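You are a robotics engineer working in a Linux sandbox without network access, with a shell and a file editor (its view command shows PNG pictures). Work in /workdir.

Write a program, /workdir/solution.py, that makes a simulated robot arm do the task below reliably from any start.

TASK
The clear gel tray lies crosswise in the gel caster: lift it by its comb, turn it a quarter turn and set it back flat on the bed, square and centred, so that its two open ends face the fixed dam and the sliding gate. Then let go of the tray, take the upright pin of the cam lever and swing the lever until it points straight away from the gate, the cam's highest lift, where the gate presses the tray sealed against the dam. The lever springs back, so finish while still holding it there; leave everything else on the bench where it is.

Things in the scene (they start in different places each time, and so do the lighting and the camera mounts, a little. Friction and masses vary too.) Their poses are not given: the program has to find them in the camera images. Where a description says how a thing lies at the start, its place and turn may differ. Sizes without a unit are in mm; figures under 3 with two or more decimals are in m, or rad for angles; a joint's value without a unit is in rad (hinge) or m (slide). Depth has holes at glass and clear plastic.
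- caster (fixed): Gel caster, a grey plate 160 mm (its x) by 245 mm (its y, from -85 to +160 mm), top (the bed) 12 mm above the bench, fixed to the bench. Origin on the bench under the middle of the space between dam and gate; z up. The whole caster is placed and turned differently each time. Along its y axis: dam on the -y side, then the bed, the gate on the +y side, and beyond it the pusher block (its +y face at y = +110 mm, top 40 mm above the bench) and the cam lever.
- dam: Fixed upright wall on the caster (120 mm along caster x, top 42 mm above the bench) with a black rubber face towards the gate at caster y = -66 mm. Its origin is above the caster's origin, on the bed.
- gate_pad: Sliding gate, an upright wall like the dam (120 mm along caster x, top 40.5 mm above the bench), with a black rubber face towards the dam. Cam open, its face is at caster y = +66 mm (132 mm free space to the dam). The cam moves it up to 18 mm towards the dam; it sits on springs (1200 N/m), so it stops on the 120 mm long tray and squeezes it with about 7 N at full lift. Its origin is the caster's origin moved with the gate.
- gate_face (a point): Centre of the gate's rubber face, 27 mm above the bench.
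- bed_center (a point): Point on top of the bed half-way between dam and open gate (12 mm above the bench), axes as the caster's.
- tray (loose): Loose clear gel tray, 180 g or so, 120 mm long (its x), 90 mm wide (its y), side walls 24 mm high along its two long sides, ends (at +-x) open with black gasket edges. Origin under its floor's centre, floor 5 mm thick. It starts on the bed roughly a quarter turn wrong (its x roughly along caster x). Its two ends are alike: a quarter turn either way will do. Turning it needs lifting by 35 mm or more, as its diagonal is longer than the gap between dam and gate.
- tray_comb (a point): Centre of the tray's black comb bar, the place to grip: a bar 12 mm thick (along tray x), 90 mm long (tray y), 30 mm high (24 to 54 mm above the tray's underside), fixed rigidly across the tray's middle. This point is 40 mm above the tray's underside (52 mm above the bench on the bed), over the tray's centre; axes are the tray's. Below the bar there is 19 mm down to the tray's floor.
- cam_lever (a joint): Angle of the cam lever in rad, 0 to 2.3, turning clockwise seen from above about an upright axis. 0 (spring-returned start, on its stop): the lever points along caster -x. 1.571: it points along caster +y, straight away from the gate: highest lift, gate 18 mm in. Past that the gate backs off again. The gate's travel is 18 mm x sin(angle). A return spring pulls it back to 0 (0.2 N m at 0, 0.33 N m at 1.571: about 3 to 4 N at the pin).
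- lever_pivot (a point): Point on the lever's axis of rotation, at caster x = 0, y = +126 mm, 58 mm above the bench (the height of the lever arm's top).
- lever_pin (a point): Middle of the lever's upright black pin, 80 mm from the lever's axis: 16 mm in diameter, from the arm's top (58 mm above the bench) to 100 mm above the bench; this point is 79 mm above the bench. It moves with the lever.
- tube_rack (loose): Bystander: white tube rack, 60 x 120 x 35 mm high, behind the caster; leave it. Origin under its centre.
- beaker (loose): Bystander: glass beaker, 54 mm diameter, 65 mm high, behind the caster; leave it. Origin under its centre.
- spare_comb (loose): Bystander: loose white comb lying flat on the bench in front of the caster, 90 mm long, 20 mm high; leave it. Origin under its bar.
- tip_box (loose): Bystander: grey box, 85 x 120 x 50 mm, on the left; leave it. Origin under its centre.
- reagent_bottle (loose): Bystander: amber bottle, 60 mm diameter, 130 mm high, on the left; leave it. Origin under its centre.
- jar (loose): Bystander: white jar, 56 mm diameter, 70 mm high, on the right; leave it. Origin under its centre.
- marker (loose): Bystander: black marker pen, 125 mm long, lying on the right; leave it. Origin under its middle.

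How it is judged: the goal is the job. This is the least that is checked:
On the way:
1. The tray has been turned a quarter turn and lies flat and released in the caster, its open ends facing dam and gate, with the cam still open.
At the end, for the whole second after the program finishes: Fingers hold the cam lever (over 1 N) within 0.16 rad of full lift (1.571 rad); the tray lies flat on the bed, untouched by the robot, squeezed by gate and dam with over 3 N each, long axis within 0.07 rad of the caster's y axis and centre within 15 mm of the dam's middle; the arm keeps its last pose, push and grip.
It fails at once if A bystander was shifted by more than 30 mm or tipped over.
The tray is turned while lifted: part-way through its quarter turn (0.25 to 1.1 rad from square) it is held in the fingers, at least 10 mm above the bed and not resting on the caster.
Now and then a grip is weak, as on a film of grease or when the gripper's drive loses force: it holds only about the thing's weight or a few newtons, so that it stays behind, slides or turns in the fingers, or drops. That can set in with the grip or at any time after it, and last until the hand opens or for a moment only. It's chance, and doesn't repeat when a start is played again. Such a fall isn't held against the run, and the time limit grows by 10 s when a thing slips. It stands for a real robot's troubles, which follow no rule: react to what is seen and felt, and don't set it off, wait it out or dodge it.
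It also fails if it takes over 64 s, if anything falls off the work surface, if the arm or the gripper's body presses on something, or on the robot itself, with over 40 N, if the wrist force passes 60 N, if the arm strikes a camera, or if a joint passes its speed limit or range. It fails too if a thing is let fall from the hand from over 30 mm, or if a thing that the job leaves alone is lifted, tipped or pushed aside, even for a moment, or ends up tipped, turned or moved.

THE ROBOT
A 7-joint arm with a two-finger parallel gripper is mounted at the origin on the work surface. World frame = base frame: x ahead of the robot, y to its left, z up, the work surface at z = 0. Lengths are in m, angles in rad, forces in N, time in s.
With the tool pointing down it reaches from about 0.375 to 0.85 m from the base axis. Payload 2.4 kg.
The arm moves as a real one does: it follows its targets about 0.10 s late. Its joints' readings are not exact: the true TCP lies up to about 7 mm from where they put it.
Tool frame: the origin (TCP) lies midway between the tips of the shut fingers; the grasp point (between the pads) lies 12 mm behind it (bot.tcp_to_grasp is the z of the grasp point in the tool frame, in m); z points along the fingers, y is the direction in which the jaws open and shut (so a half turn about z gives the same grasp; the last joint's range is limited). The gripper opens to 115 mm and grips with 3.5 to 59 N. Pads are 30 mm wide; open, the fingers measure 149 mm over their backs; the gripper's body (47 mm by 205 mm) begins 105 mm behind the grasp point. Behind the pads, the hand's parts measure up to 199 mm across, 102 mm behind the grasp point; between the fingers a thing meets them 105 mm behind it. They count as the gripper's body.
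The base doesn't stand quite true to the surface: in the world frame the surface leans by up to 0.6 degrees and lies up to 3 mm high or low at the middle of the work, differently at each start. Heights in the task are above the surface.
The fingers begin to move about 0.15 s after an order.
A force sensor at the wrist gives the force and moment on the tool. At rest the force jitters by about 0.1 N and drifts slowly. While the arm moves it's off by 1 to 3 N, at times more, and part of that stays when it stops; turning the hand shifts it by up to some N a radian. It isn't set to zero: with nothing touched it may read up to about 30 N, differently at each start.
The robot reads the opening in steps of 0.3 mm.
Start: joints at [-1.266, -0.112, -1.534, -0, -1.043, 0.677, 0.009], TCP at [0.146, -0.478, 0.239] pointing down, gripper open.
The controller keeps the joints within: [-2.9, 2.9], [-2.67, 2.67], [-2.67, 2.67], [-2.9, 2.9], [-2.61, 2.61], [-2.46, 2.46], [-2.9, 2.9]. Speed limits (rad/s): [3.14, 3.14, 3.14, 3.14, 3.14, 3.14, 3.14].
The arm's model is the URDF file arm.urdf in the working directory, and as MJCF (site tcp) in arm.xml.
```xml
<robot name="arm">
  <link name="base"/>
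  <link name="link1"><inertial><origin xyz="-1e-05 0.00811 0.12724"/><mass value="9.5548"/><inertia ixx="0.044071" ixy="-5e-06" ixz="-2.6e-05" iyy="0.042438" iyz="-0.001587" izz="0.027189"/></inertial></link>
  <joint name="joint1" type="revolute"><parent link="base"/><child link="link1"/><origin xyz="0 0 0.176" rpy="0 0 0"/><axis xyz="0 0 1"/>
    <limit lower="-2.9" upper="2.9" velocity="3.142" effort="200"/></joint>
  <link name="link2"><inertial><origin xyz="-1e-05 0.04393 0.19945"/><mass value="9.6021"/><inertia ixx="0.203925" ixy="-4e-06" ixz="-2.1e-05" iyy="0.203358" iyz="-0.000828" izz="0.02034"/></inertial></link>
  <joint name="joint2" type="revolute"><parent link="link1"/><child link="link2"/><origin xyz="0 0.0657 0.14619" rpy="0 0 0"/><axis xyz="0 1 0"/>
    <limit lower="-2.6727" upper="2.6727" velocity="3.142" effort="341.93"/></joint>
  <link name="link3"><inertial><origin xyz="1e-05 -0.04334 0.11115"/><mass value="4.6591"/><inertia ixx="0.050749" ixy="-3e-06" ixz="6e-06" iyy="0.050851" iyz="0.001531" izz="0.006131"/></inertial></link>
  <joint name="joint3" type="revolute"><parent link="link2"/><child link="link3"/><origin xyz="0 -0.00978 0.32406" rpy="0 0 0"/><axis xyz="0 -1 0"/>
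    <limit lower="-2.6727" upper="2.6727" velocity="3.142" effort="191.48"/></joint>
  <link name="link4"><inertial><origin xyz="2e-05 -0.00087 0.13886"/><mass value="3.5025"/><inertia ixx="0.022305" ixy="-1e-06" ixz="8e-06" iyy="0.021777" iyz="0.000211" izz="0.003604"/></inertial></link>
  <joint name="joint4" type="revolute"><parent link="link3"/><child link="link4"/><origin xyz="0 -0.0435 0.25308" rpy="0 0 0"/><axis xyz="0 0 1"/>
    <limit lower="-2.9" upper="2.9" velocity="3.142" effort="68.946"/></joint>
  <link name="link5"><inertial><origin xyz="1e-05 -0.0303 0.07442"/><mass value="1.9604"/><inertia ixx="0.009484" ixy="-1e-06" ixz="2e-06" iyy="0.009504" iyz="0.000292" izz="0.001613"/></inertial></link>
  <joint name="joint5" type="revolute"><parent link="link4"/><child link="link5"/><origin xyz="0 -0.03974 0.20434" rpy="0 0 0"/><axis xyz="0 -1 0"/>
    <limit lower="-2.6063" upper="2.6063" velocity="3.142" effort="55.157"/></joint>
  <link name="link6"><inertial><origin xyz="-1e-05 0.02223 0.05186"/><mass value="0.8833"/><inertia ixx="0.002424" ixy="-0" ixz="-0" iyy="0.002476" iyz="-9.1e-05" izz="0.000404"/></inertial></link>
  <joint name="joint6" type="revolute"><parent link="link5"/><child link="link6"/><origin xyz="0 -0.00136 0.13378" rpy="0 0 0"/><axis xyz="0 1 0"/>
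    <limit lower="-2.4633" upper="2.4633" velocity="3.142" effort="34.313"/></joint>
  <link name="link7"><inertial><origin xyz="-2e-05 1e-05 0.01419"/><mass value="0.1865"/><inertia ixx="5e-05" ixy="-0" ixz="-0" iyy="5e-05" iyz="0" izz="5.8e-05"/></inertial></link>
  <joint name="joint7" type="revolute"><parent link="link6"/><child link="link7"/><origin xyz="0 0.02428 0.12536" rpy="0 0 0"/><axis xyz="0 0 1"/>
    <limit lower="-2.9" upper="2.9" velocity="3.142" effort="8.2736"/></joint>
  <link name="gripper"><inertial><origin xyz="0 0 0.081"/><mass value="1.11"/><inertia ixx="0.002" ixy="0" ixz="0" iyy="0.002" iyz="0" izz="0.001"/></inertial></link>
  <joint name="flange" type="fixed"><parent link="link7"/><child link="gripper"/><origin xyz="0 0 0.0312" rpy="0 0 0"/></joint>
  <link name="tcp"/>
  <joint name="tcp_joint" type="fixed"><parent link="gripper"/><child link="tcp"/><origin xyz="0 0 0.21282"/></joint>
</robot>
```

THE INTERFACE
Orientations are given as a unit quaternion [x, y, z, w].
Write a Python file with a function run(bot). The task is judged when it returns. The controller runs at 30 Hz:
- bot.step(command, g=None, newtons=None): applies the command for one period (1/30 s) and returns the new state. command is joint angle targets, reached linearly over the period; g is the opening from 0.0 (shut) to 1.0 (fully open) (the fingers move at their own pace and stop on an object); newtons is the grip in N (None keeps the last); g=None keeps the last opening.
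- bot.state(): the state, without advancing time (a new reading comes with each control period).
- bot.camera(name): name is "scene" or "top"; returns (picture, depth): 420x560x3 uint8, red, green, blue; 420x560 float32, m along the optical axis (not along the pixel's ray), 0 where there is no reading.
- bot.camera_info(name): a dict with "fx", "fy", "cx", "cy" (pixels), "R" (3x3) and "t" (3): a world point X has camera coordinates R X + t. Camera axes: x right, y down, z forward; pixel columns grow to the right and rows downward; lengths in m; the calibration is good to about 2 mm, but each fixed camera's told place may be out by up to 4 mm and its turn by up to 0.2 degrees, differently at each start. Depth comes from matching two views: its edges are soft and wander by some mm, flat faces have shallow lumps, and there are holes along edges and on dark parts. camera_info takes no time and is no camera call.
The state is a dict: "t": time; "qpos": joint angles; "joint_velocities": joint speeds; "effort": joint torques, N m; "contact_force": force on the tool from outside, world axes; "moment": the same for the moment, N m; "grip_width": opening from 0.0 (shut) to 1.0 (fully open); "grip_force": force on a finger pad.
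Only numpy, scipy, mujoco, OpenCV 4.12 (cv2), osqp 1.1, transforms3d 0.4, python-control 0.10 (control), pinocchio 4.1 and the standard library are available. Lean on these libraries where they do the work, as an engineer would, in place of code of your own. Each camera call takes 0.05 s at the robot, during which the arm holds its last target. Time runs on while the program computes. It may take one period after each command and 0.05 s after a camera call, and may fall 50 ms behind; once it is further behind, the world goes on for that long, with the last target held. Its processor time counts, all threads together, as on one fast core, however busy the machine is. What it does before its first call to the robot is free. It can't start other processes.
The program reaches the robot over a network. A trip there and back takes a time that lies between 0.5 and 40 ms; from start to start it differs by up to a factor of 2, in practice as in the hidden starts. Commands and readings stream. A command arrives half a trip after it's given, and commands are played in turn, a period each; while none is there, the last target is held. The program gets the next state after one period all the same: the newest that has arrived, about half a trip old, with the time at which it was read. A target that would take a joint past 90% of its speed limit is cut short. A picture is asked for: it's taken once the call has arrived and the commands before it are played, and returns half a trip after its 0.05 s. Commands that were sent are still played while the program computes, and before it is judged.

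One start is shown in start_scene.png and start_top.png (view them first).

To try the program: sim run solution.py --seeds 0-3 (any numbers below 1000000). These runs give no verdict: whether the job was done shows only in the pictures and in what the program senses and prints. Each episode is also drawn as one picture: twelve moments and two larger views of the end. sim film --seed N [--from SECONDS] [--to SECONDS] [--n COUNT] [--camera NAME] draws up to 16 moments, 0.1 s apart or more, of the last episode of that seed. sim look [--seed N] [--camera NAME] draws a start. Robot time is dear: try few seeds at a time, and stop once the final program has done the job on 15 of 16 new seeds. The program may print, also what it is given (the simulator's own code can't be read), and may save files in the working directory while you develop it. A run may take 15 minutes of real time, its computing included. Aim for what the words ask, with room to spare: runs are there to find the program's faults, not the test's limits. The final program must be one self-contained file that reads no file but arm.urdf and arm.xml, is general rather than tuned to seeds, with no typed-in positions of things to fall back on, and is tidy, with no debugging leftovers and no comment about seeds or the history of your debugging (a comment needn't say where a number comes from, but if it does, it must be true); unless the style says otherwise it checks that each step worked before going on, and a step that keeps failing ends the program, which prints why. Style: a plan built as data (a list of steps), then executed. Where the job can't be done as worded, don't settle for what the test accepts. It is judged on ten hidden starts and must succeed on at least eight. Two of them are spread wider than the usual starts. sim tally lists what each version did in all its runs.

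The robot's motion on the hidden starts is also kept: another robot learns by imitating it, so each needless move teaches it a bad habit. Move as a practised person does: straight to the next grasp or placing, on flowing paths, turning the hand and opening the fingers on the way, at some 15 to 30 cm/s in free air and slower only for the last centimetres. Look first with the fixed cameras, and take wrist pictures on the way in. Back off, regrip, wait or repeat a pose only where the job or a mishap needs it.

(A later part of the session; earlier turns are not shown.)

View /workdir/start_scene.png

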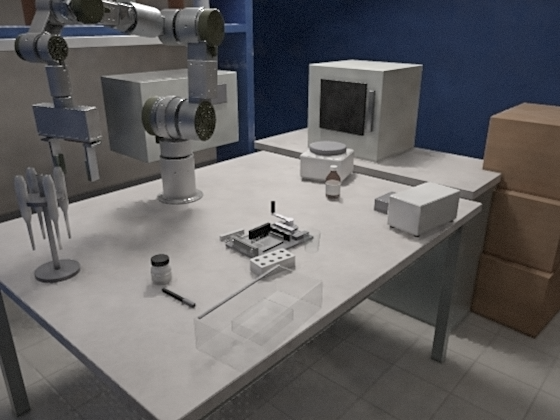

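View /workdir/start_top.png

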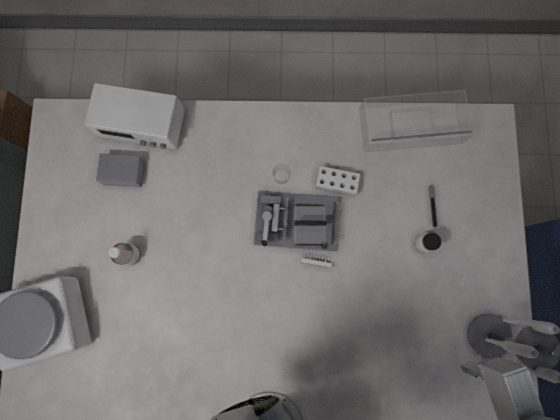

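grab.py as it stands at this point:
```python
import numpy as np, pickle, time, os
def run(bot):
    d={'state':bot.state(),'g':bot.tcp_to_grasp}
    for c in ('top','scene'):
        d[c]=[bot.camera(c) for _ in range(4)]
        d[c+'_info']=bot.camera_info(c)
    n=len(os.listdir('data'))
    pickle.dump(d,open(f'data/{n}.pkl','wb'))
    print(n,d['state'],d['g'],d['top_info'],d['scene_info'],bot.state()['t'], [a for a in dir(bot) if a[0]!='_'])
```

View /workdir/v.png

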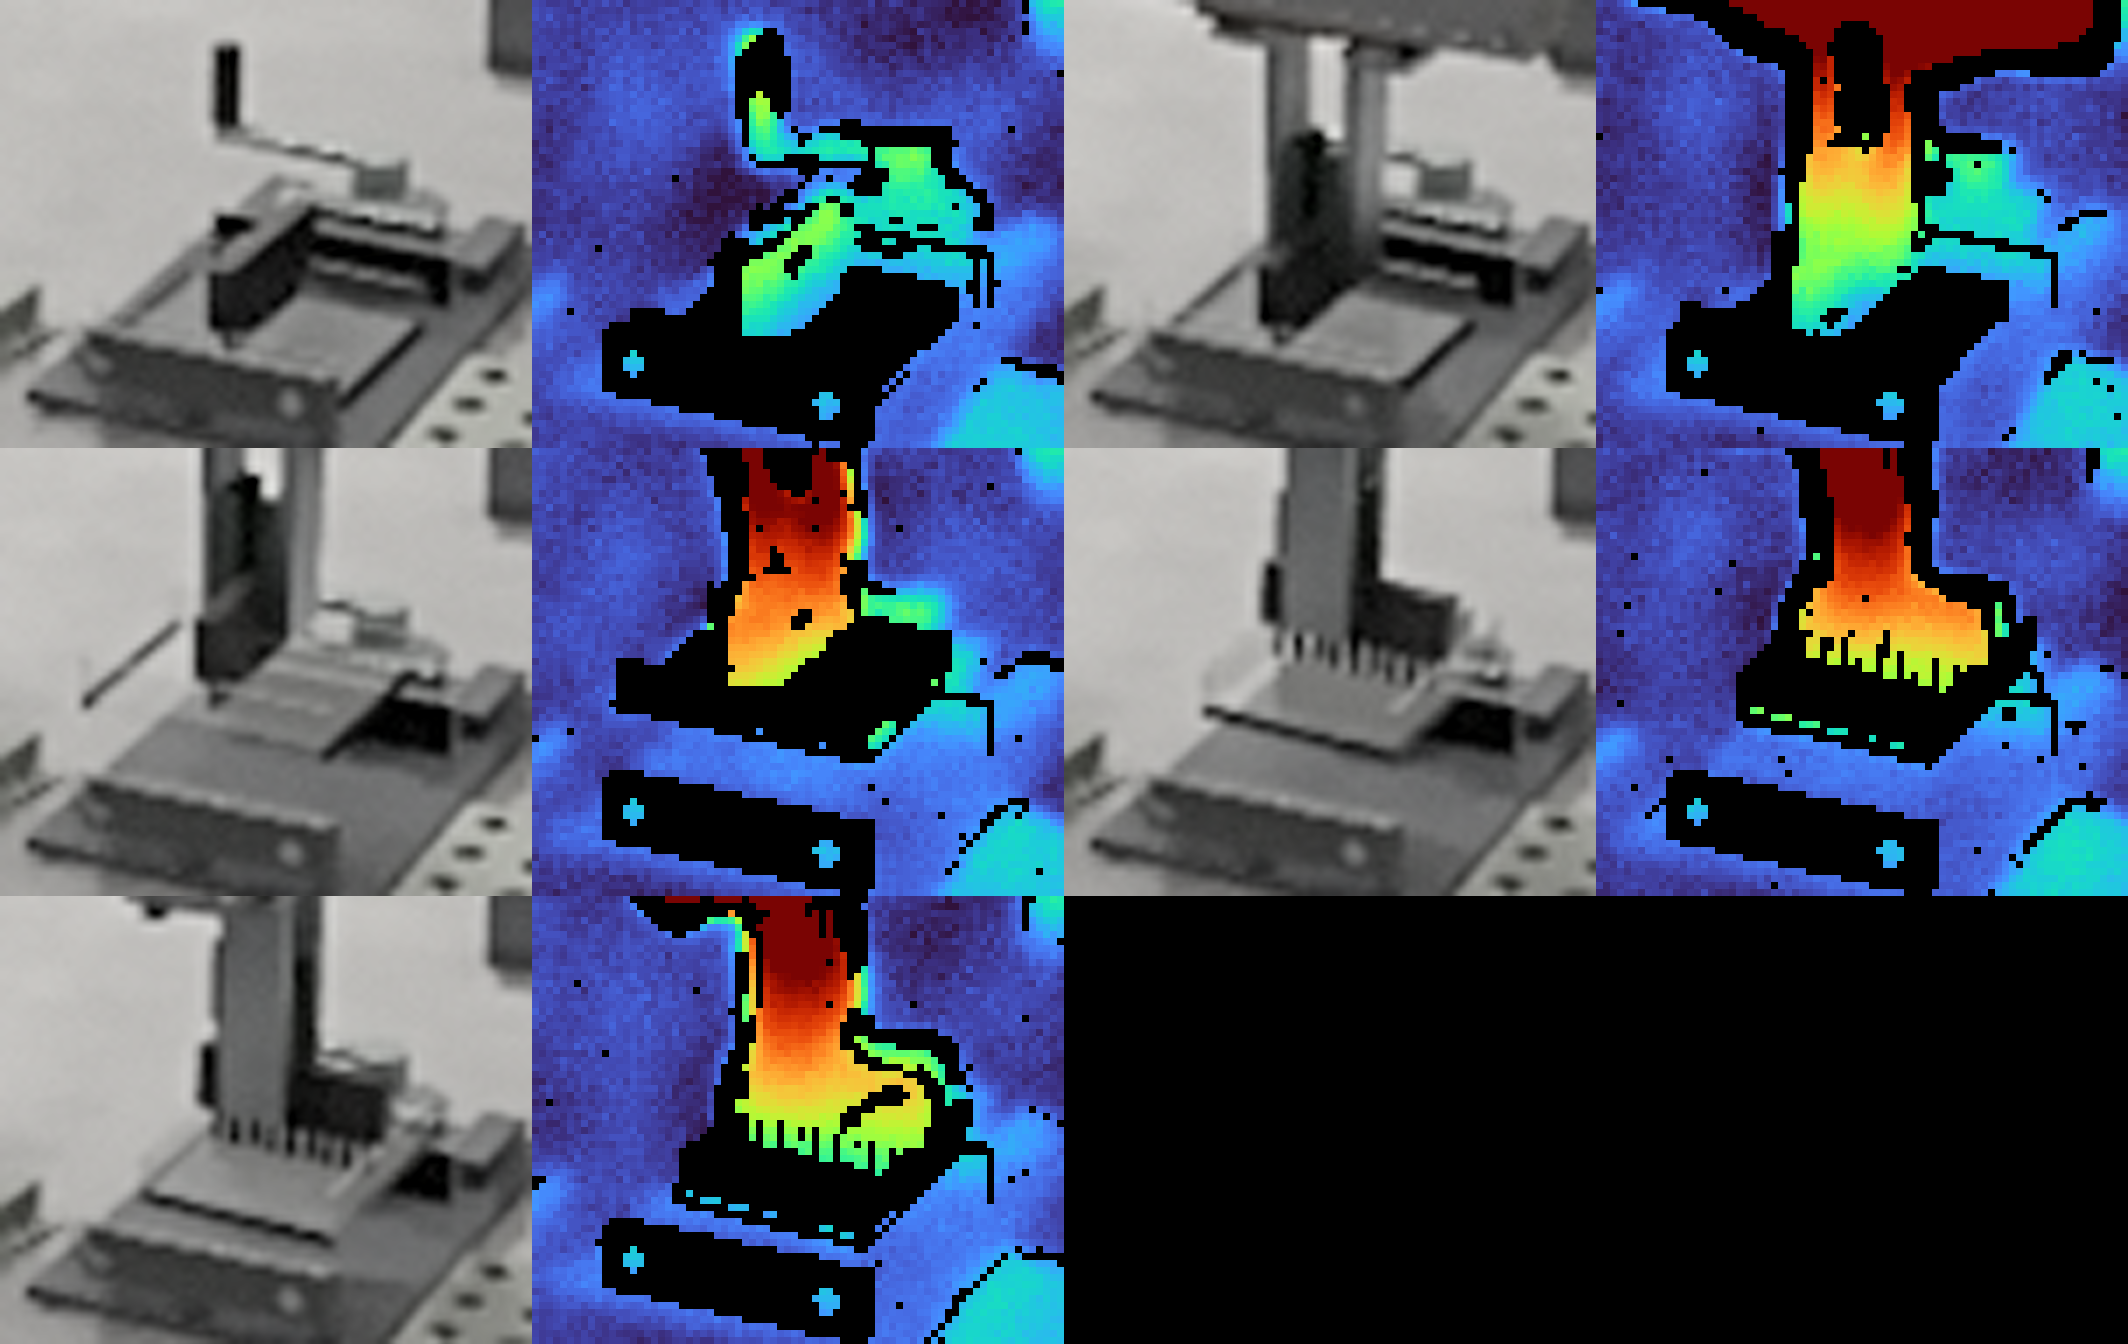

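```bash
cd /workdir; cat > part1.py <<'E'
"""Turn the gel tray a quarter turn in its caster, then clamp it with the cam lever.

Clear plastic leaves crisp holes in the depth pictures, so the caster (by its dam and gate) and
the tray are found by fitting their outlines to those holes. The top camera finds them at the
start. Once the arm is in its way, the scene camera watches the held tray, which also shows how
far the hand is from where its joints put it.

Positions are in the caster's frame unless noted. A pose is (x, y, z, yaw, pitch, roll).
The job itself is the list PLAN at the end of the file.
"""
import itertools
from dataclasses import dataclass
from typing import Callable

import cv2
import mujoco
import numpy as np
from scipy.optimize import least_squares
from scipy.spatial.transform import Rotation
from scipy.special import expit


def box(xs, ys, zs):
    return np.array(list(itertools.product(xs, ys, zs)), float)


# The caster.
BED_Z = 0.012
WALL_TOP = 0.042
DAM_CLEAR = box((-0.06, 0.06), (-0.08, -0.068), (BED_Z, WALL_TOP))
DAM_RUBBER = box((-0.06, 0.06), (-0.068, -0.066), (BED_Z, WALL_TOP))
GATE_CLEAR = box((-0.06, 0.06), (0.068, 0.076), (BED_Z, 0.0405))
GATE_RUBBER = box((-0.06, 0.06), (0.066, 0.068), (BED_Z, 0.0405))
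PIVOT_Y = 0.126
LEVER_LENGTH = 0.08
PIN_TOP = 0.1
PIN_WIDTH = 0.016
FULL_LIFT = np.pi / 2

# The tray, in its own frame.
TRAY_CLEAR = (box((-0.06, 0.06), (-0.045, 0.045), (0, 0.005)),
              box((-0.06, 0.06), (-0.045, -0.04), (0, 0.024)),
              box((-0.06, 0.06), (0.04, 0.045), (0, 0.024)))
GASKETS = (box((-0.06, -0.056), (-0.04, 0.04), (0.005, 0.006)),
           box((0.056, 0.06), (-0.04, 0.04), (0.005, 0.006)))
COMB_TOP = 0.054
COMB_WIDTH = 0.012
COMB = box((-0.006, 0.006), (-0.045, 0.045), (0.024, COMB_TOP))
COMB_WITH_TEETH = box((-0.006, 0.006), (-0.045, 0.045), (0.012, COMB_TOP))
FINGERS_ON_COMB = box((-0.025, 0.025), (-0.025, 0.025), (0.03, 0.13))

X, Y, Z, YAW, PITCH, ROLL = range(6)
FLAT = [X, Y, YAW]
POSE_UNITS = np.array([0.001, 0.001, 0.001, 0.015, 0.015, 0.015])


class Mishap(Exception):
    """A step did not work; the message says why."""


def rotation(pose):
    return Rotation.from_euler("ZYX", pose[YAW:]).as_matrix()


def placed(points, pose):
    return points @ rotation(pose).T + pose[:3]


def changed(pose, axes, values):
    pose = np.array(pose, float)
    pose[axes] = values
    return pose


def nearest_half_turn(angle, to):
    return angle + np.pi * np.round((to - angle) / np.pi)


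# ---------------------------------------------------------------------------------------- seeing

@dataclass
class View:
    """A pinhole camera; a point P has the camera coordinates R P + t."""
    focal: np.ndarray
    centre: np.ndarray
    R: np.ndarray
    t: np.ndarray

    @classmethod
    def from_info(cls, info):
        return cls(np.array([info["fx"], info["fy"]]), np.array([info["cx"], info["cy"]]),
                   np.array(info["R"]), np.array(info["t"]))

    @property
    def eye(self):
        return -self.R.T @ self.t

    def in_frame(self, pose):
        return View(self.focal, self.centre, self.R @ rotation(pose), self.R @ pose[:3] + self.t)

    def shifted(self, pixels):
        return View(self.focal, self.centre + pixels, self.R, self.t)

    def project(self, points):
        local = points @ self.R.T + self.t
        return local[..., :2] / local[..., 2:] * self.focal + self.centre

    def cloud(self, depth):
        v, u = np.nonzero(depth)
        rays = np.c_[(np.c_[u, v] - self.centre) / self.focal, np.ones(len(u))]
        return (rays * depth[v, u, None] - self.t) @ self.R

    def across_sight(self, point):
        """Two directions square to the line of sight: those in which the camera measures."""
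        return np.linalg.svd((point - self.eye)[None])[2][1:]

    def pixels_around(self, points, margin, shape):
        uv = self.project(points)
        low = np.maximum(uv.min(0) - margin, 0).astype(int)
        high = np.minimum(uv.max(0) + margin, shape[::-1]).astype(int)
        return np.mgrid[low[0]:high[0], low[1]:high[1]].reshape(2, -1).T

    def outside(self, corners, pixels):
        """How many pixels each pixel lies outside the outline of a convex body (inside: < 0)."""
        uv = self.project(corners)
        hull = uv[cv2.convexHull(uv.astype(np.float32), returnPoints=False)[:, 0]]
        edges = np.roll(hull, -1, axis=0) - hull
        normals = edges[:, ::-1] * (1, -1) / np.hypot(*edges.T)[:, None]
        return (normals @ pixels.T - (normals * hull).sum(1)[:, None]).max(0)


def outside_walls(view, pixels):
    """Distance to the depth holes of dam and gate; a rubber face hides what lies behind it."""
    dam, gate = view.outside(DAM_CLEAR, pixels), view.outside(GATE_CLEAR, pixels)
    if view.eye[Y] > DAM_RUBBER[:, Y].min():
        dam = np.maximum(dam, -view.outside(DAM_RUBBER, pixels))
    if view.eye[Y] < GATE_RUBBER[:, Y].max():
        gate = np.maximum(gate, -view.outside(GATE_RUBBER, pixels))
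    return np.minimum(dam, gate)


def outside_tray(view, pixels, tray, opaque=()):
    """Distance to the tray's depth hole, less the given opaque parts."""
    view = view.in_frame(tray)
    clear = np.min([view.outside(part, pixels) for part in TRAY_CLEAR], axis=0)
    return np.max([clear] + [-view.outside(part, pixels) for part in opaque], axis=0)


def fit_outline(depth, pixels, outside, start, units, trusted=None, extra=None):
    """Fit the parameters of outside(parameters, pixels) to the holes in a depth picture.

    Goes from a blurred outline to a sharp one. trusted(parameters, pixels) picks the pixels
    that count, extra(parameters) adds residuals. Returns the parameters and the misfit: the
    share of the pixels along the outline that contradict it.
    """
    holes = depth[pixels[:, 1], pixels[:, 0]] == 0

    def near_outline(values, width):
        distance = outside(values, pixels)
        near = np.abs(distance) < width
        return distance, near & trusted(values, pixels) if trusted else near

    def residuals(scaled, blur, where, seen):
        values = scaled * units
        error = expit(-outside(values, where) / blur) - seen
        return np.r_[error, extra(values)] if extra else error

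    values = np.array(start, float)
    for blur, width in ((1.3, 7), (0.6, 3), (0.3, 2)):
        near = near_outline(values, width)[1]
        if near.sum() < 50:
            return values, 1.0
        origin = values / units - 3
        fit = least_squares(lambda step: residuals(origin + step, blur, pixels[near], holes[near]),
                            np.full(len(values), 3.0), loss="soft_l1", f_scale=0.4,
                            ftol=1e-3, max_nfev=10)
        values = (origin + fit.x) * units
    distance, near = near_outline(values, 2)
    return values, float(np.mean((distance[near] < 0) != holes[near]))


def find_bench(points):
    """The pose of the work surface in the world, from a cloud in world axes."""
    reach = np.hypot(points[:, X], points[:, Y])
    points = points[(reach > 0.3) & (reach < 0.85) & (np.abs(points[:, Z]) < 0.03)][::7]
    design = np.c_[points[:, :2], np.ones(len(points))]
    level = np.ones(len(points), bool)
    for tolerance in (0.008, 0.005, 0.004, 0.004):
        plane = np.linalg.lstsq(design[level], points[level, Z], rcond=None)[0]
        level = np.abs(design @ plane - points[:, Z]) < tolerance
    return np.array([0, 0, plane[2], 0, -plane[0], plane[1]])


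class CasterSearch:
    """Finds the caster roughly, anywhere in reach and turned any way, by its relief."""
    CELL = 0.005
    CORNER = np.array([0.1, -0.7])
    SHAPE = (190, 280)
    HALF = 36
    MIDDLE_Y = 0.0375

    def __init__(self):
        u, v = np.mgrid[-self.HALF:self.HALF + 1, -self.HALF:self.HALF + 1] * self.CELL
        self.templates = []
        for yaw in np.radians(np.arange(-180, 180, 5)):
            x = np.cos(yaw) * u + np.sin(yaw) * v
            y = np.cos(yaw) * v - np.sin(yaw) * u + self.MIDDLE_Y
            relief = np.zeros(x.shape, np.float32)
            relief[(np.abs(x) < 0.08) & (y > -0.085) & (y < 0.16)] = BED_Z
            relief[(np.abs(x) < 0.065) & (y > 0.09) & (y < 0.148)] = 0.025
            relief[(np.abs(x) < 0.04) & (y > 0.094) & (y < 0.11)] = 0.04
            relief[(x > -LEVER_LENGTH) & (x < 0.015) & (np.abs(y - PIVOT_Y) < 0.009)] = 0.058
            relief[np.hypot(x + LEVER_LENGTH, y - PIVOT_Y) < PIN_WIDTH / 2] = PIN_TOP
            clear = (np.abs(x) < 0.075) & (y > -0.085) & (y < 0.08)
            known = (np.abs(x) < 0.1) & (y > -0.1) & (y < 0.18) & ~clear
            comb = (np.abs(x) < 0.015) & (np.abs(y) < 0.04)
            relief[comb] = 0.03
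            self.templates.append((yaw, relief, (known | comb).astype(np.float32)))

    def __call__(self, points):
        cells = np.round((points[:, :2] - self.CORNER) / self.CELL).astype(int)
        inside = np.all((cells >= 0) & (cells < self.SHAPE), axis=1)
        heights = np.zeros(self.SHAPE, np.float32)
        np.maximum.at(heights, tuple(cells[inside].T), np.clip(points[inside, Z], 0, 0.11).astype(np.float32))
        matches = []
        for yaw, relief, known in self.templates:
            cost = cv2.matchTemplate(heights, relief, cv2.TM_SQDIFF, mask=known)
            least, _, cell, _ = cv2.minMaxLoc(cost)
            matches.append((least / known.sum(), yaw, cell[::-1]))
        _, yaw, cell = min(matches)
        middle = self.CORNER + (np.array(cell) + self.HALF) * self.CELL
        origin = middle - self.MIDDLE_Y * np.array([-np.sin(yaw), np.cos(yaw)])
        return np.r_[origin, 0, yaw, 0, 0]


def guess_tray(points):
    """A rough pose of the tray from the top of its comb, and the points on that top."""
    points = points[(np.abs(points[:, X]) < 0.1) & (np.abs(points[:, Y] + 0.01) < 0.09)
                    & (points[:, Z] > WALL_TOP + 0.01) & (points[:, Z] < 0.13)]
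    if len(points) < 25:
        raise Mishap("no comb to be seen on the caster")
    middle = points.mean(0)
    along = np.linalg.svd(points - middle, full_matrices=False)[2][0]
    along *= np.sign(along[Y])
    pose = np.r_[middle, np.arctan2(-along[X], along[Y]), 0, np.arcsin(along[Z])]
    pose[:3] = placed(np.array([0, 0, -COMB_TOP]), pose)
    return pose, points


def find_caster(view, depth, search):
    """The caster's pose in the world, and the pose of the tray lying flat on it."""
    points = view.cloud(depth)
    bench = find_bench(points)
    points = (points - bench[:3]) @ rotation(bench)
    view = view.in_frame(bench)
    caster = search(points)
    tray = guess_tray((points - caster[:3]) @ rotation(caster))[0]
    tray = changed(tray, [Z, PITCH, ROLL], (BED_Z, 0, 0))

    def outside(values, pixels):
        there = view.in_frame(changed(caster, FLAT, values[:3]))
        return np.minimum(outside_walls(there, pixels),
                          outside_tray(there, pixels, changed(tray, FLAT, values[3:]), (COMB, *GASKETS)))

    pixels = view.in_frame(caster).pixels_around(np.r_[DAM_CLEAR, GATE_CLEAR], 12, depth.shape)
    values, misfit = fit_outline(depth, pixels, outside, np.r_[caster[FLAT], tray[FLAT]],
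                                 np.tile(POSE_UNITS[FLAT], 2))
    caster = changed(caster, FLAT, values[:3])
    angles = Rotation.from_matrix(rotation(bench) @ rotation(caster)).as_euler("ZYX")
    return np.r_[placed(caster[:3], bench), angles], changed(tray, FLAT, values[3:]), misfit


def find_fallen_tray(view, depth):
    """The pose of a tray that may lie tilted, from above."""
    guess, comb_points = guess_tray(view.cloud(depth))

    def outside(tray, pixels):
        return np.minimum(outside_walls(view, pixels), outside_tray(view, pixels, tray, (COMB, *GASKETS)))

    def comb_height(tray):
        return (((comb_points - tray[:3]) @ rotation(tray))[:, Z] - COMB_TOP) / 0.03

    pixels = view.pixels_around(placed(np.vstack(TRAY_CLEAR), guess), 14, depth.shape)
    fits = []
    for pitch in (0, -0.25, 0.25):
        start = changed(guess, PITCH, pitch)
        start[:3] += placed(COMB, guess).mean(0) - placed(COMB, start).mean(0)
        fits.append(fit_outline(depth, pixels, outside, start, POSE_UNITS, extra=comb_height))
    return min(fits, key=lambda fit: fit[1])


def clear_of_comb(view, pixels, tray):
    """From the side, the depth around comb and fingers is too ragged to be used."""
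    view = view.in_frame(tray)
    return (view.outside(COMB_WITH_TEETH, pixels) > 3) & (view.outside(FINGERS_ON_COMB, pixels) > 3)


def align_side_view(view, depth, tray):
    """Shift the scene camera's picture onto the caster and tray as the top camera found them."""
    def outside(shift, pixels):
        there = view.shifted(shift)
        return np.minimum(outside_walls(there, pixels), outside_tray(there, pixels, tray))

    def trusted(shift, pixels):
        return clear_of_comb(view.shifted(shift), pixels, tray)

    pixels = view.pixels_around(np.r_[DAM_CLEAR, GATE_CLEAR], 12, depth.shape)
    shift, misfit = fit_outline(depth, pixels, outside, np.zeros(2), np.full(2, 0.3), trusted)
    return view.shifted(shift), misfit


def sight_tray(view, depth, guess, axes):
    """Refine the given axes of the tray's pose in a picture from the side."""
    def outside(values, pixels):
        return np.minimum(outside_walls(view, pixels), outside_tray(view, pixels, changed(guess, axes, values)))

    def trusted(values, pixels):
        tray = changed(guess, axes, values)
        return clear_of_comb(view, pixels, tray) & (outside_walls(view, pixels) > 1)

    pixels = view.pixels_around(placed(np.vstack(TRAY_CLEAR), guess), 12, depth.shape)
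    values, misfit = fit_outline(depth, pixels, outside, guess[axes], POSE_UNITS[axes], trusted)
    return changed(guess, axes, values), misfit
E
cat > t1.py <<'E'
from part1 import *
import pickle,time,glob
np.set_printoptions(precision=1,suppress=True,linewidth=200)
S=CasterSearch();tiles=[]
def tile(view,dep,tray):
    c=view.project(np.array([0,0,.04])).astype(int);px=np.mgrid[c[0]-38:c[0]+38,c[1]-28:c[1]+28].reshape(2,-1).T
    m=np.minimum(outside_walls(view,px),outside_tray(view,px,tray))<0;h=dep[px[:,1],px[:,0]]==0;t=clear_of_comb(view,px,tray)
    a=np.full((len(px),3),220,np.uint8);a[m&h]=60;a[m&~h]=(0,0,255);a[~m&h]=(255,100,0);a[~t]=a[~t]//3+(0,100,0)
    tiles.append(cv2.resize(a.reshape(76,56,3).transpose(1,0,2),None,fx=5,fy=5,interpolation=0))
if __name__=='__main__':
  for n in range(8):
    d=pickle.load(open(f'data/{n}.pkl','rb'))
    for k in range(2):
        t=time.process_time();v=View.from_info(d['top_info']);c,tr,m=find_caster(v,d['top'][k][1],S);t1=time.process_time()
        sv,m2=align_side_view(View.from_info(d['scene_info']).in_frame(c),d['scene'][k][1],tr);t2=time.process_time()
        t3,m3=sight_tray(sv,d['scene'][k+1][1],tr+[.005,-.005,0,.05,0,0],FLAT);t4=time.process_time()
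        f,m4=find_fallen_tray(v.in_frame(c),d['top'][k][1])
        print(n,c[:4]*1e3,tr[FLAT]*1e3,'%.3f'%m,(sv.centre-View.from_info(d['scene_info']).centre),'%.3f'%m2,(t3-tr)[FLAT]*1e3,'%.3f'%m3,(f-tr)*1e3,'%.3f'%m4,'t %.2f %.2f %.2f %.2f'%(t1-t,t2-t1,t4-t2,time.process_time()-t4))
    tile(sv,d['scene'][1][1],tr)
  for fn in sorted(glob.glob('log/e*')):
    d=pickle.load(open(fn,'rb'));P=d['pics']
    c,tr,m=find_caster(View.from_info(d['top']),P['start'][1][1],S);sv,m2=align_side_view(View.from_info(d['scene']).in_frame(c),P['start'][2][1],tr)
    L=[('down',tr),('closed',tr),('turned',tr)]
    if '669' in fn:L=L[:2]+[('lifted',tr+[0,0,.0476,0,0,0]),('turned',np.array([0,0,.0604,np.pi/2,0,0])),('set',np.array([0,0,.0405,np.pi/2,0,0]))]
    for k,g in L:
        t3,m3=sight_tray(sv,P[k][2][1],g,FLAT);t4,m4=sight_tray(sv,P[k][2][1],g,[X,Y,ROLL]);print(fn,k,(t3-g)*1e3,'%.3f'%m3,(t4-g)*1e3,'%.3f'%m4);tile(sv,P[k][2][1],t3)
  tiles+=[tiles[0]*0]*(-len(tiles)%5)
  cv2.imwrite('v.png',np.vstack([np.hstack(tiles[i:i+5]) for i in range(0,len(tiles),5)]))
E
OMP_NUM_THREADS=1 OPENBLAS_NUM_THREADS=1 python t1.py
```

View /workdir/v.png

```text
0 [670.2 -38.7   2.6 270.6] [ -4.7  -0.8 -32.3] 0.040 [-0.3  2.9] 0.115 [-2.5  0.9  2.9] 0.090 [  0.8  -0.3  -3.1  -1.8  -2.8 -10.4] 0.034 t 0.31 0.02 0.02 0.19
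0 [670.2 -38.7   2.7 270. ] [ -4.7  -0.8 -31.6] 0.040 [-0.3  2.9] 0.076 [-4.2  1.1 15.7] 0.103 [  1.   -0.3  -4.1  -2.   -3.8 -11.1] 0.035 t 0.26 0.02 0.02 0.19
1 [ 564.3 -137.4    6.6 -272. ] [ 7.5  3.1 83.1] 0.033 [-1.3 -1.4] 0.125 [-7.4 -0.3 -6.4] 0.058 [ 0.7 -0.1 -3.8  0.8 -2.8 -0.6] 0.034 t 0.30 0.02 0.02 0.19
1 [ 564.3 -137.4    6.6 -271.5] [ 7.5  3.  82.5] 0.030 [-1.2 -1.6] 0.120 [-6.6 -0.8 -6.5] 0.053 [ 0.7 -0.2 -3.6 -0.1 -2.6 -7.2] 0.030 t 0.30 0.02 0.02 0.20
2 [ 587.6 -124.2    2.5   55.5] [ -10.5   -1.  -117.5] 0.041 [0.  2.1] 0.128 [-8.6  1.7 -0.8] 0.083 [ 0.5 -0.  -2.5  1.7 -3.4 19.2] 0.041 t 0.30 0.01 0.02 0.20
2 [ 587.8 -124.2    2.6   55.8] [ -10.6   -1.  -117.6] 0.039 [-0.   2.1] 0.110 [-8.7  1.9  2.4] 0.080 [ 0.5 -0.2 -3.1  0.4 -2.7 15.1] 0.036 t 0.28 0.02 0.02 0.18
3 [ 596.5  -79.2    6.  -229.2] [   2.3    1.8 -159. ] 0.035 [-0.2  1. ] 0.153 [-7.3  3.9 -9.9] 0.101 [  0.7  -0.4  -3.8  -1.5  -3.3 -15.7] 0.030 t 0.29 0.02 0.02 0.19
3 [ 596.4  -79.2    5.9 -229.2] [   2.2    1.7 -159.4] 0.052 [-0.1  1. ] 0.155 [-8.9  4.6 -6.8] 0.090 [  0.9  -0.7  -5.   -3.1  -0.3 -29.5] 0.050 t 0.27 0.01 0.02 0.19
4 [ 691.5  -85.    -2.3 -116. ] [ -10.6   -1.2 -162.8] 0.040 [-0.8  0. ] 0.099 [ -8.    5.4 -29.5] 0.075 [ 1.   0.1 -3.3  0.6 -5.2  8. ] 0.040 t 0.29 0.02 0.02 0.19
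4 [ 691.4  -85.    -2.3 -116.5] [ -10.5   -1.2 -160.7] 0.049 [-0.8  0. ] 0.107 [ -7.9   5.7 -38.3] 0.112 [ 1.2  0.1 -4.   0.2 -6.2 10.9] 0.048 t 0.28 0.02 0.02 0.18
5 [671.4 -56.7   4.2 -58.4] [ 11.6   1.1 -63.2] 0.031 [0.5 0.5] 0.115 [-7.5  0.8 14.5] 0.087 [ 0.7 -0.2 -3.1 -0.7 -2.  -8.6] 0.031 t 0.28 0.01 0.02 0.17
5 [671.4 -56.7   4.2 -58.1] [ 11.6   1.2 -63.1] 0.033 [0.5 0.5] 0.113 [-8.1  0.4 17.4] 0.083 [  0.9  -0.3  -3.8  -0.7  -3.4 -10.2] 0.030 t 0.28 0.01 0.02 0.18
6 [ 694.9  -72.2    2.4 -149.4] [ -4.9   3.  115.1] 0.031 [ 0.3 -0.9] 0.109 [-6.4 -0.9 13.4] 0.077 [  1.2  -0.1  -4.1  -1.4  -5.9 -11. ] 0.036 t 0.28 0.01 0.02 0.17
6 [ 694.8  -72.1    2.2 -149.7] [ -4.7   3.  115.3] 0.031 [ 0.3 -1. ] 0.106 [-6.4 -0.9 14.6] 0.069 [  1.1  -0.3  -3.7  -1.8  -5.7 -19. ] 0.031 t 0.28 0.01 0.02 0.15
7 [ 599.9 -203.5    5.5 -237.7] [   2.    -1.3 -115.7] 0.057 [-1.7 -0.4] 0.149 [-8.8  4.1 11.5] 0.096 [  0.8  -0.4  -3.6  -0.9   1.5 -10.1] 0.055 t 0.28 0.02 0.02 0.17
7 [ 599.7 -203.5    5.6 -237.1] [   2.1   -1.4 -117.6] 0.057 [-1.7 -0.4] 0.155 [-8.   3.4 12.4] 0.084 [  0.9  -0.4  -3.7  -0.   -3.3 -12.6] 0.053 t 0.28 0.02 0.02 0.16
log/e563.pkl down [-7.3 -0.3  0.  -7.4  0.   0. ] 0.053 [-7.3 -0.2  0.   0.   0.  11.8] 0.045
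log/e563.pkl closed [ -8.2  -0.4   0.  -16.1   0.    0. ] 0.101 [-8.  -0.2  0.   0.   0.  18.4] 0.099
log/e563.pkl turned [-9.2 -0.1  0.  -7.   0.   0. ] 0.072 [-9.1  0.3  0.   0.   0.  21. ] 0.077
log/e595.pkl down [ -8.3   4.3   0.  -10.5   0.    0. ] 0.084 [-8.2  4.2  0.   0.   0.  22. ] 0.081
log/e595.pkl closed [-10.2   5.3   0.   -1.6   0.    0. ] 0.134 [-10.    5.4   0.    0.    0.   22.9] 0.132
log/e595.pkl turned [ -8.1   3.7   0.  -23.1   0.    0. ] 0.110 [ -8.    3.7   0.    0.    0.  -22.3] 0.111
log/e669.pkl down [-3.   0.6  0.  27.6  0.   0. ] 0.116 [-2.8  0.8  0.   0.   0.  14.5] 0.116
log/e669.pkl closed [-10.2   1.5   0.   17.5   0.    0. ] 0.068 [-9.8  2.1  0.   0.   0.   6.5] 0.085
log/e669.pkl lifted [-3.9 -4.5  0.  29.   0.   0. ] 0.050 [-4.5 -1.5  0.   0.   0.  44.6] 0.018
log/e669.pkl turned [  6.5   6.    0.  -23.2   0.    0. ] 0.076 [ 5.5  6.2  0.   0.   0.  36.9] 0.060
log/e669.pkl set [  4.6  12.6   0.  -15.4   0.    0. ] 0.075 [ 3.6 12.7  0.   0.   0.  40.9] 0.060
```

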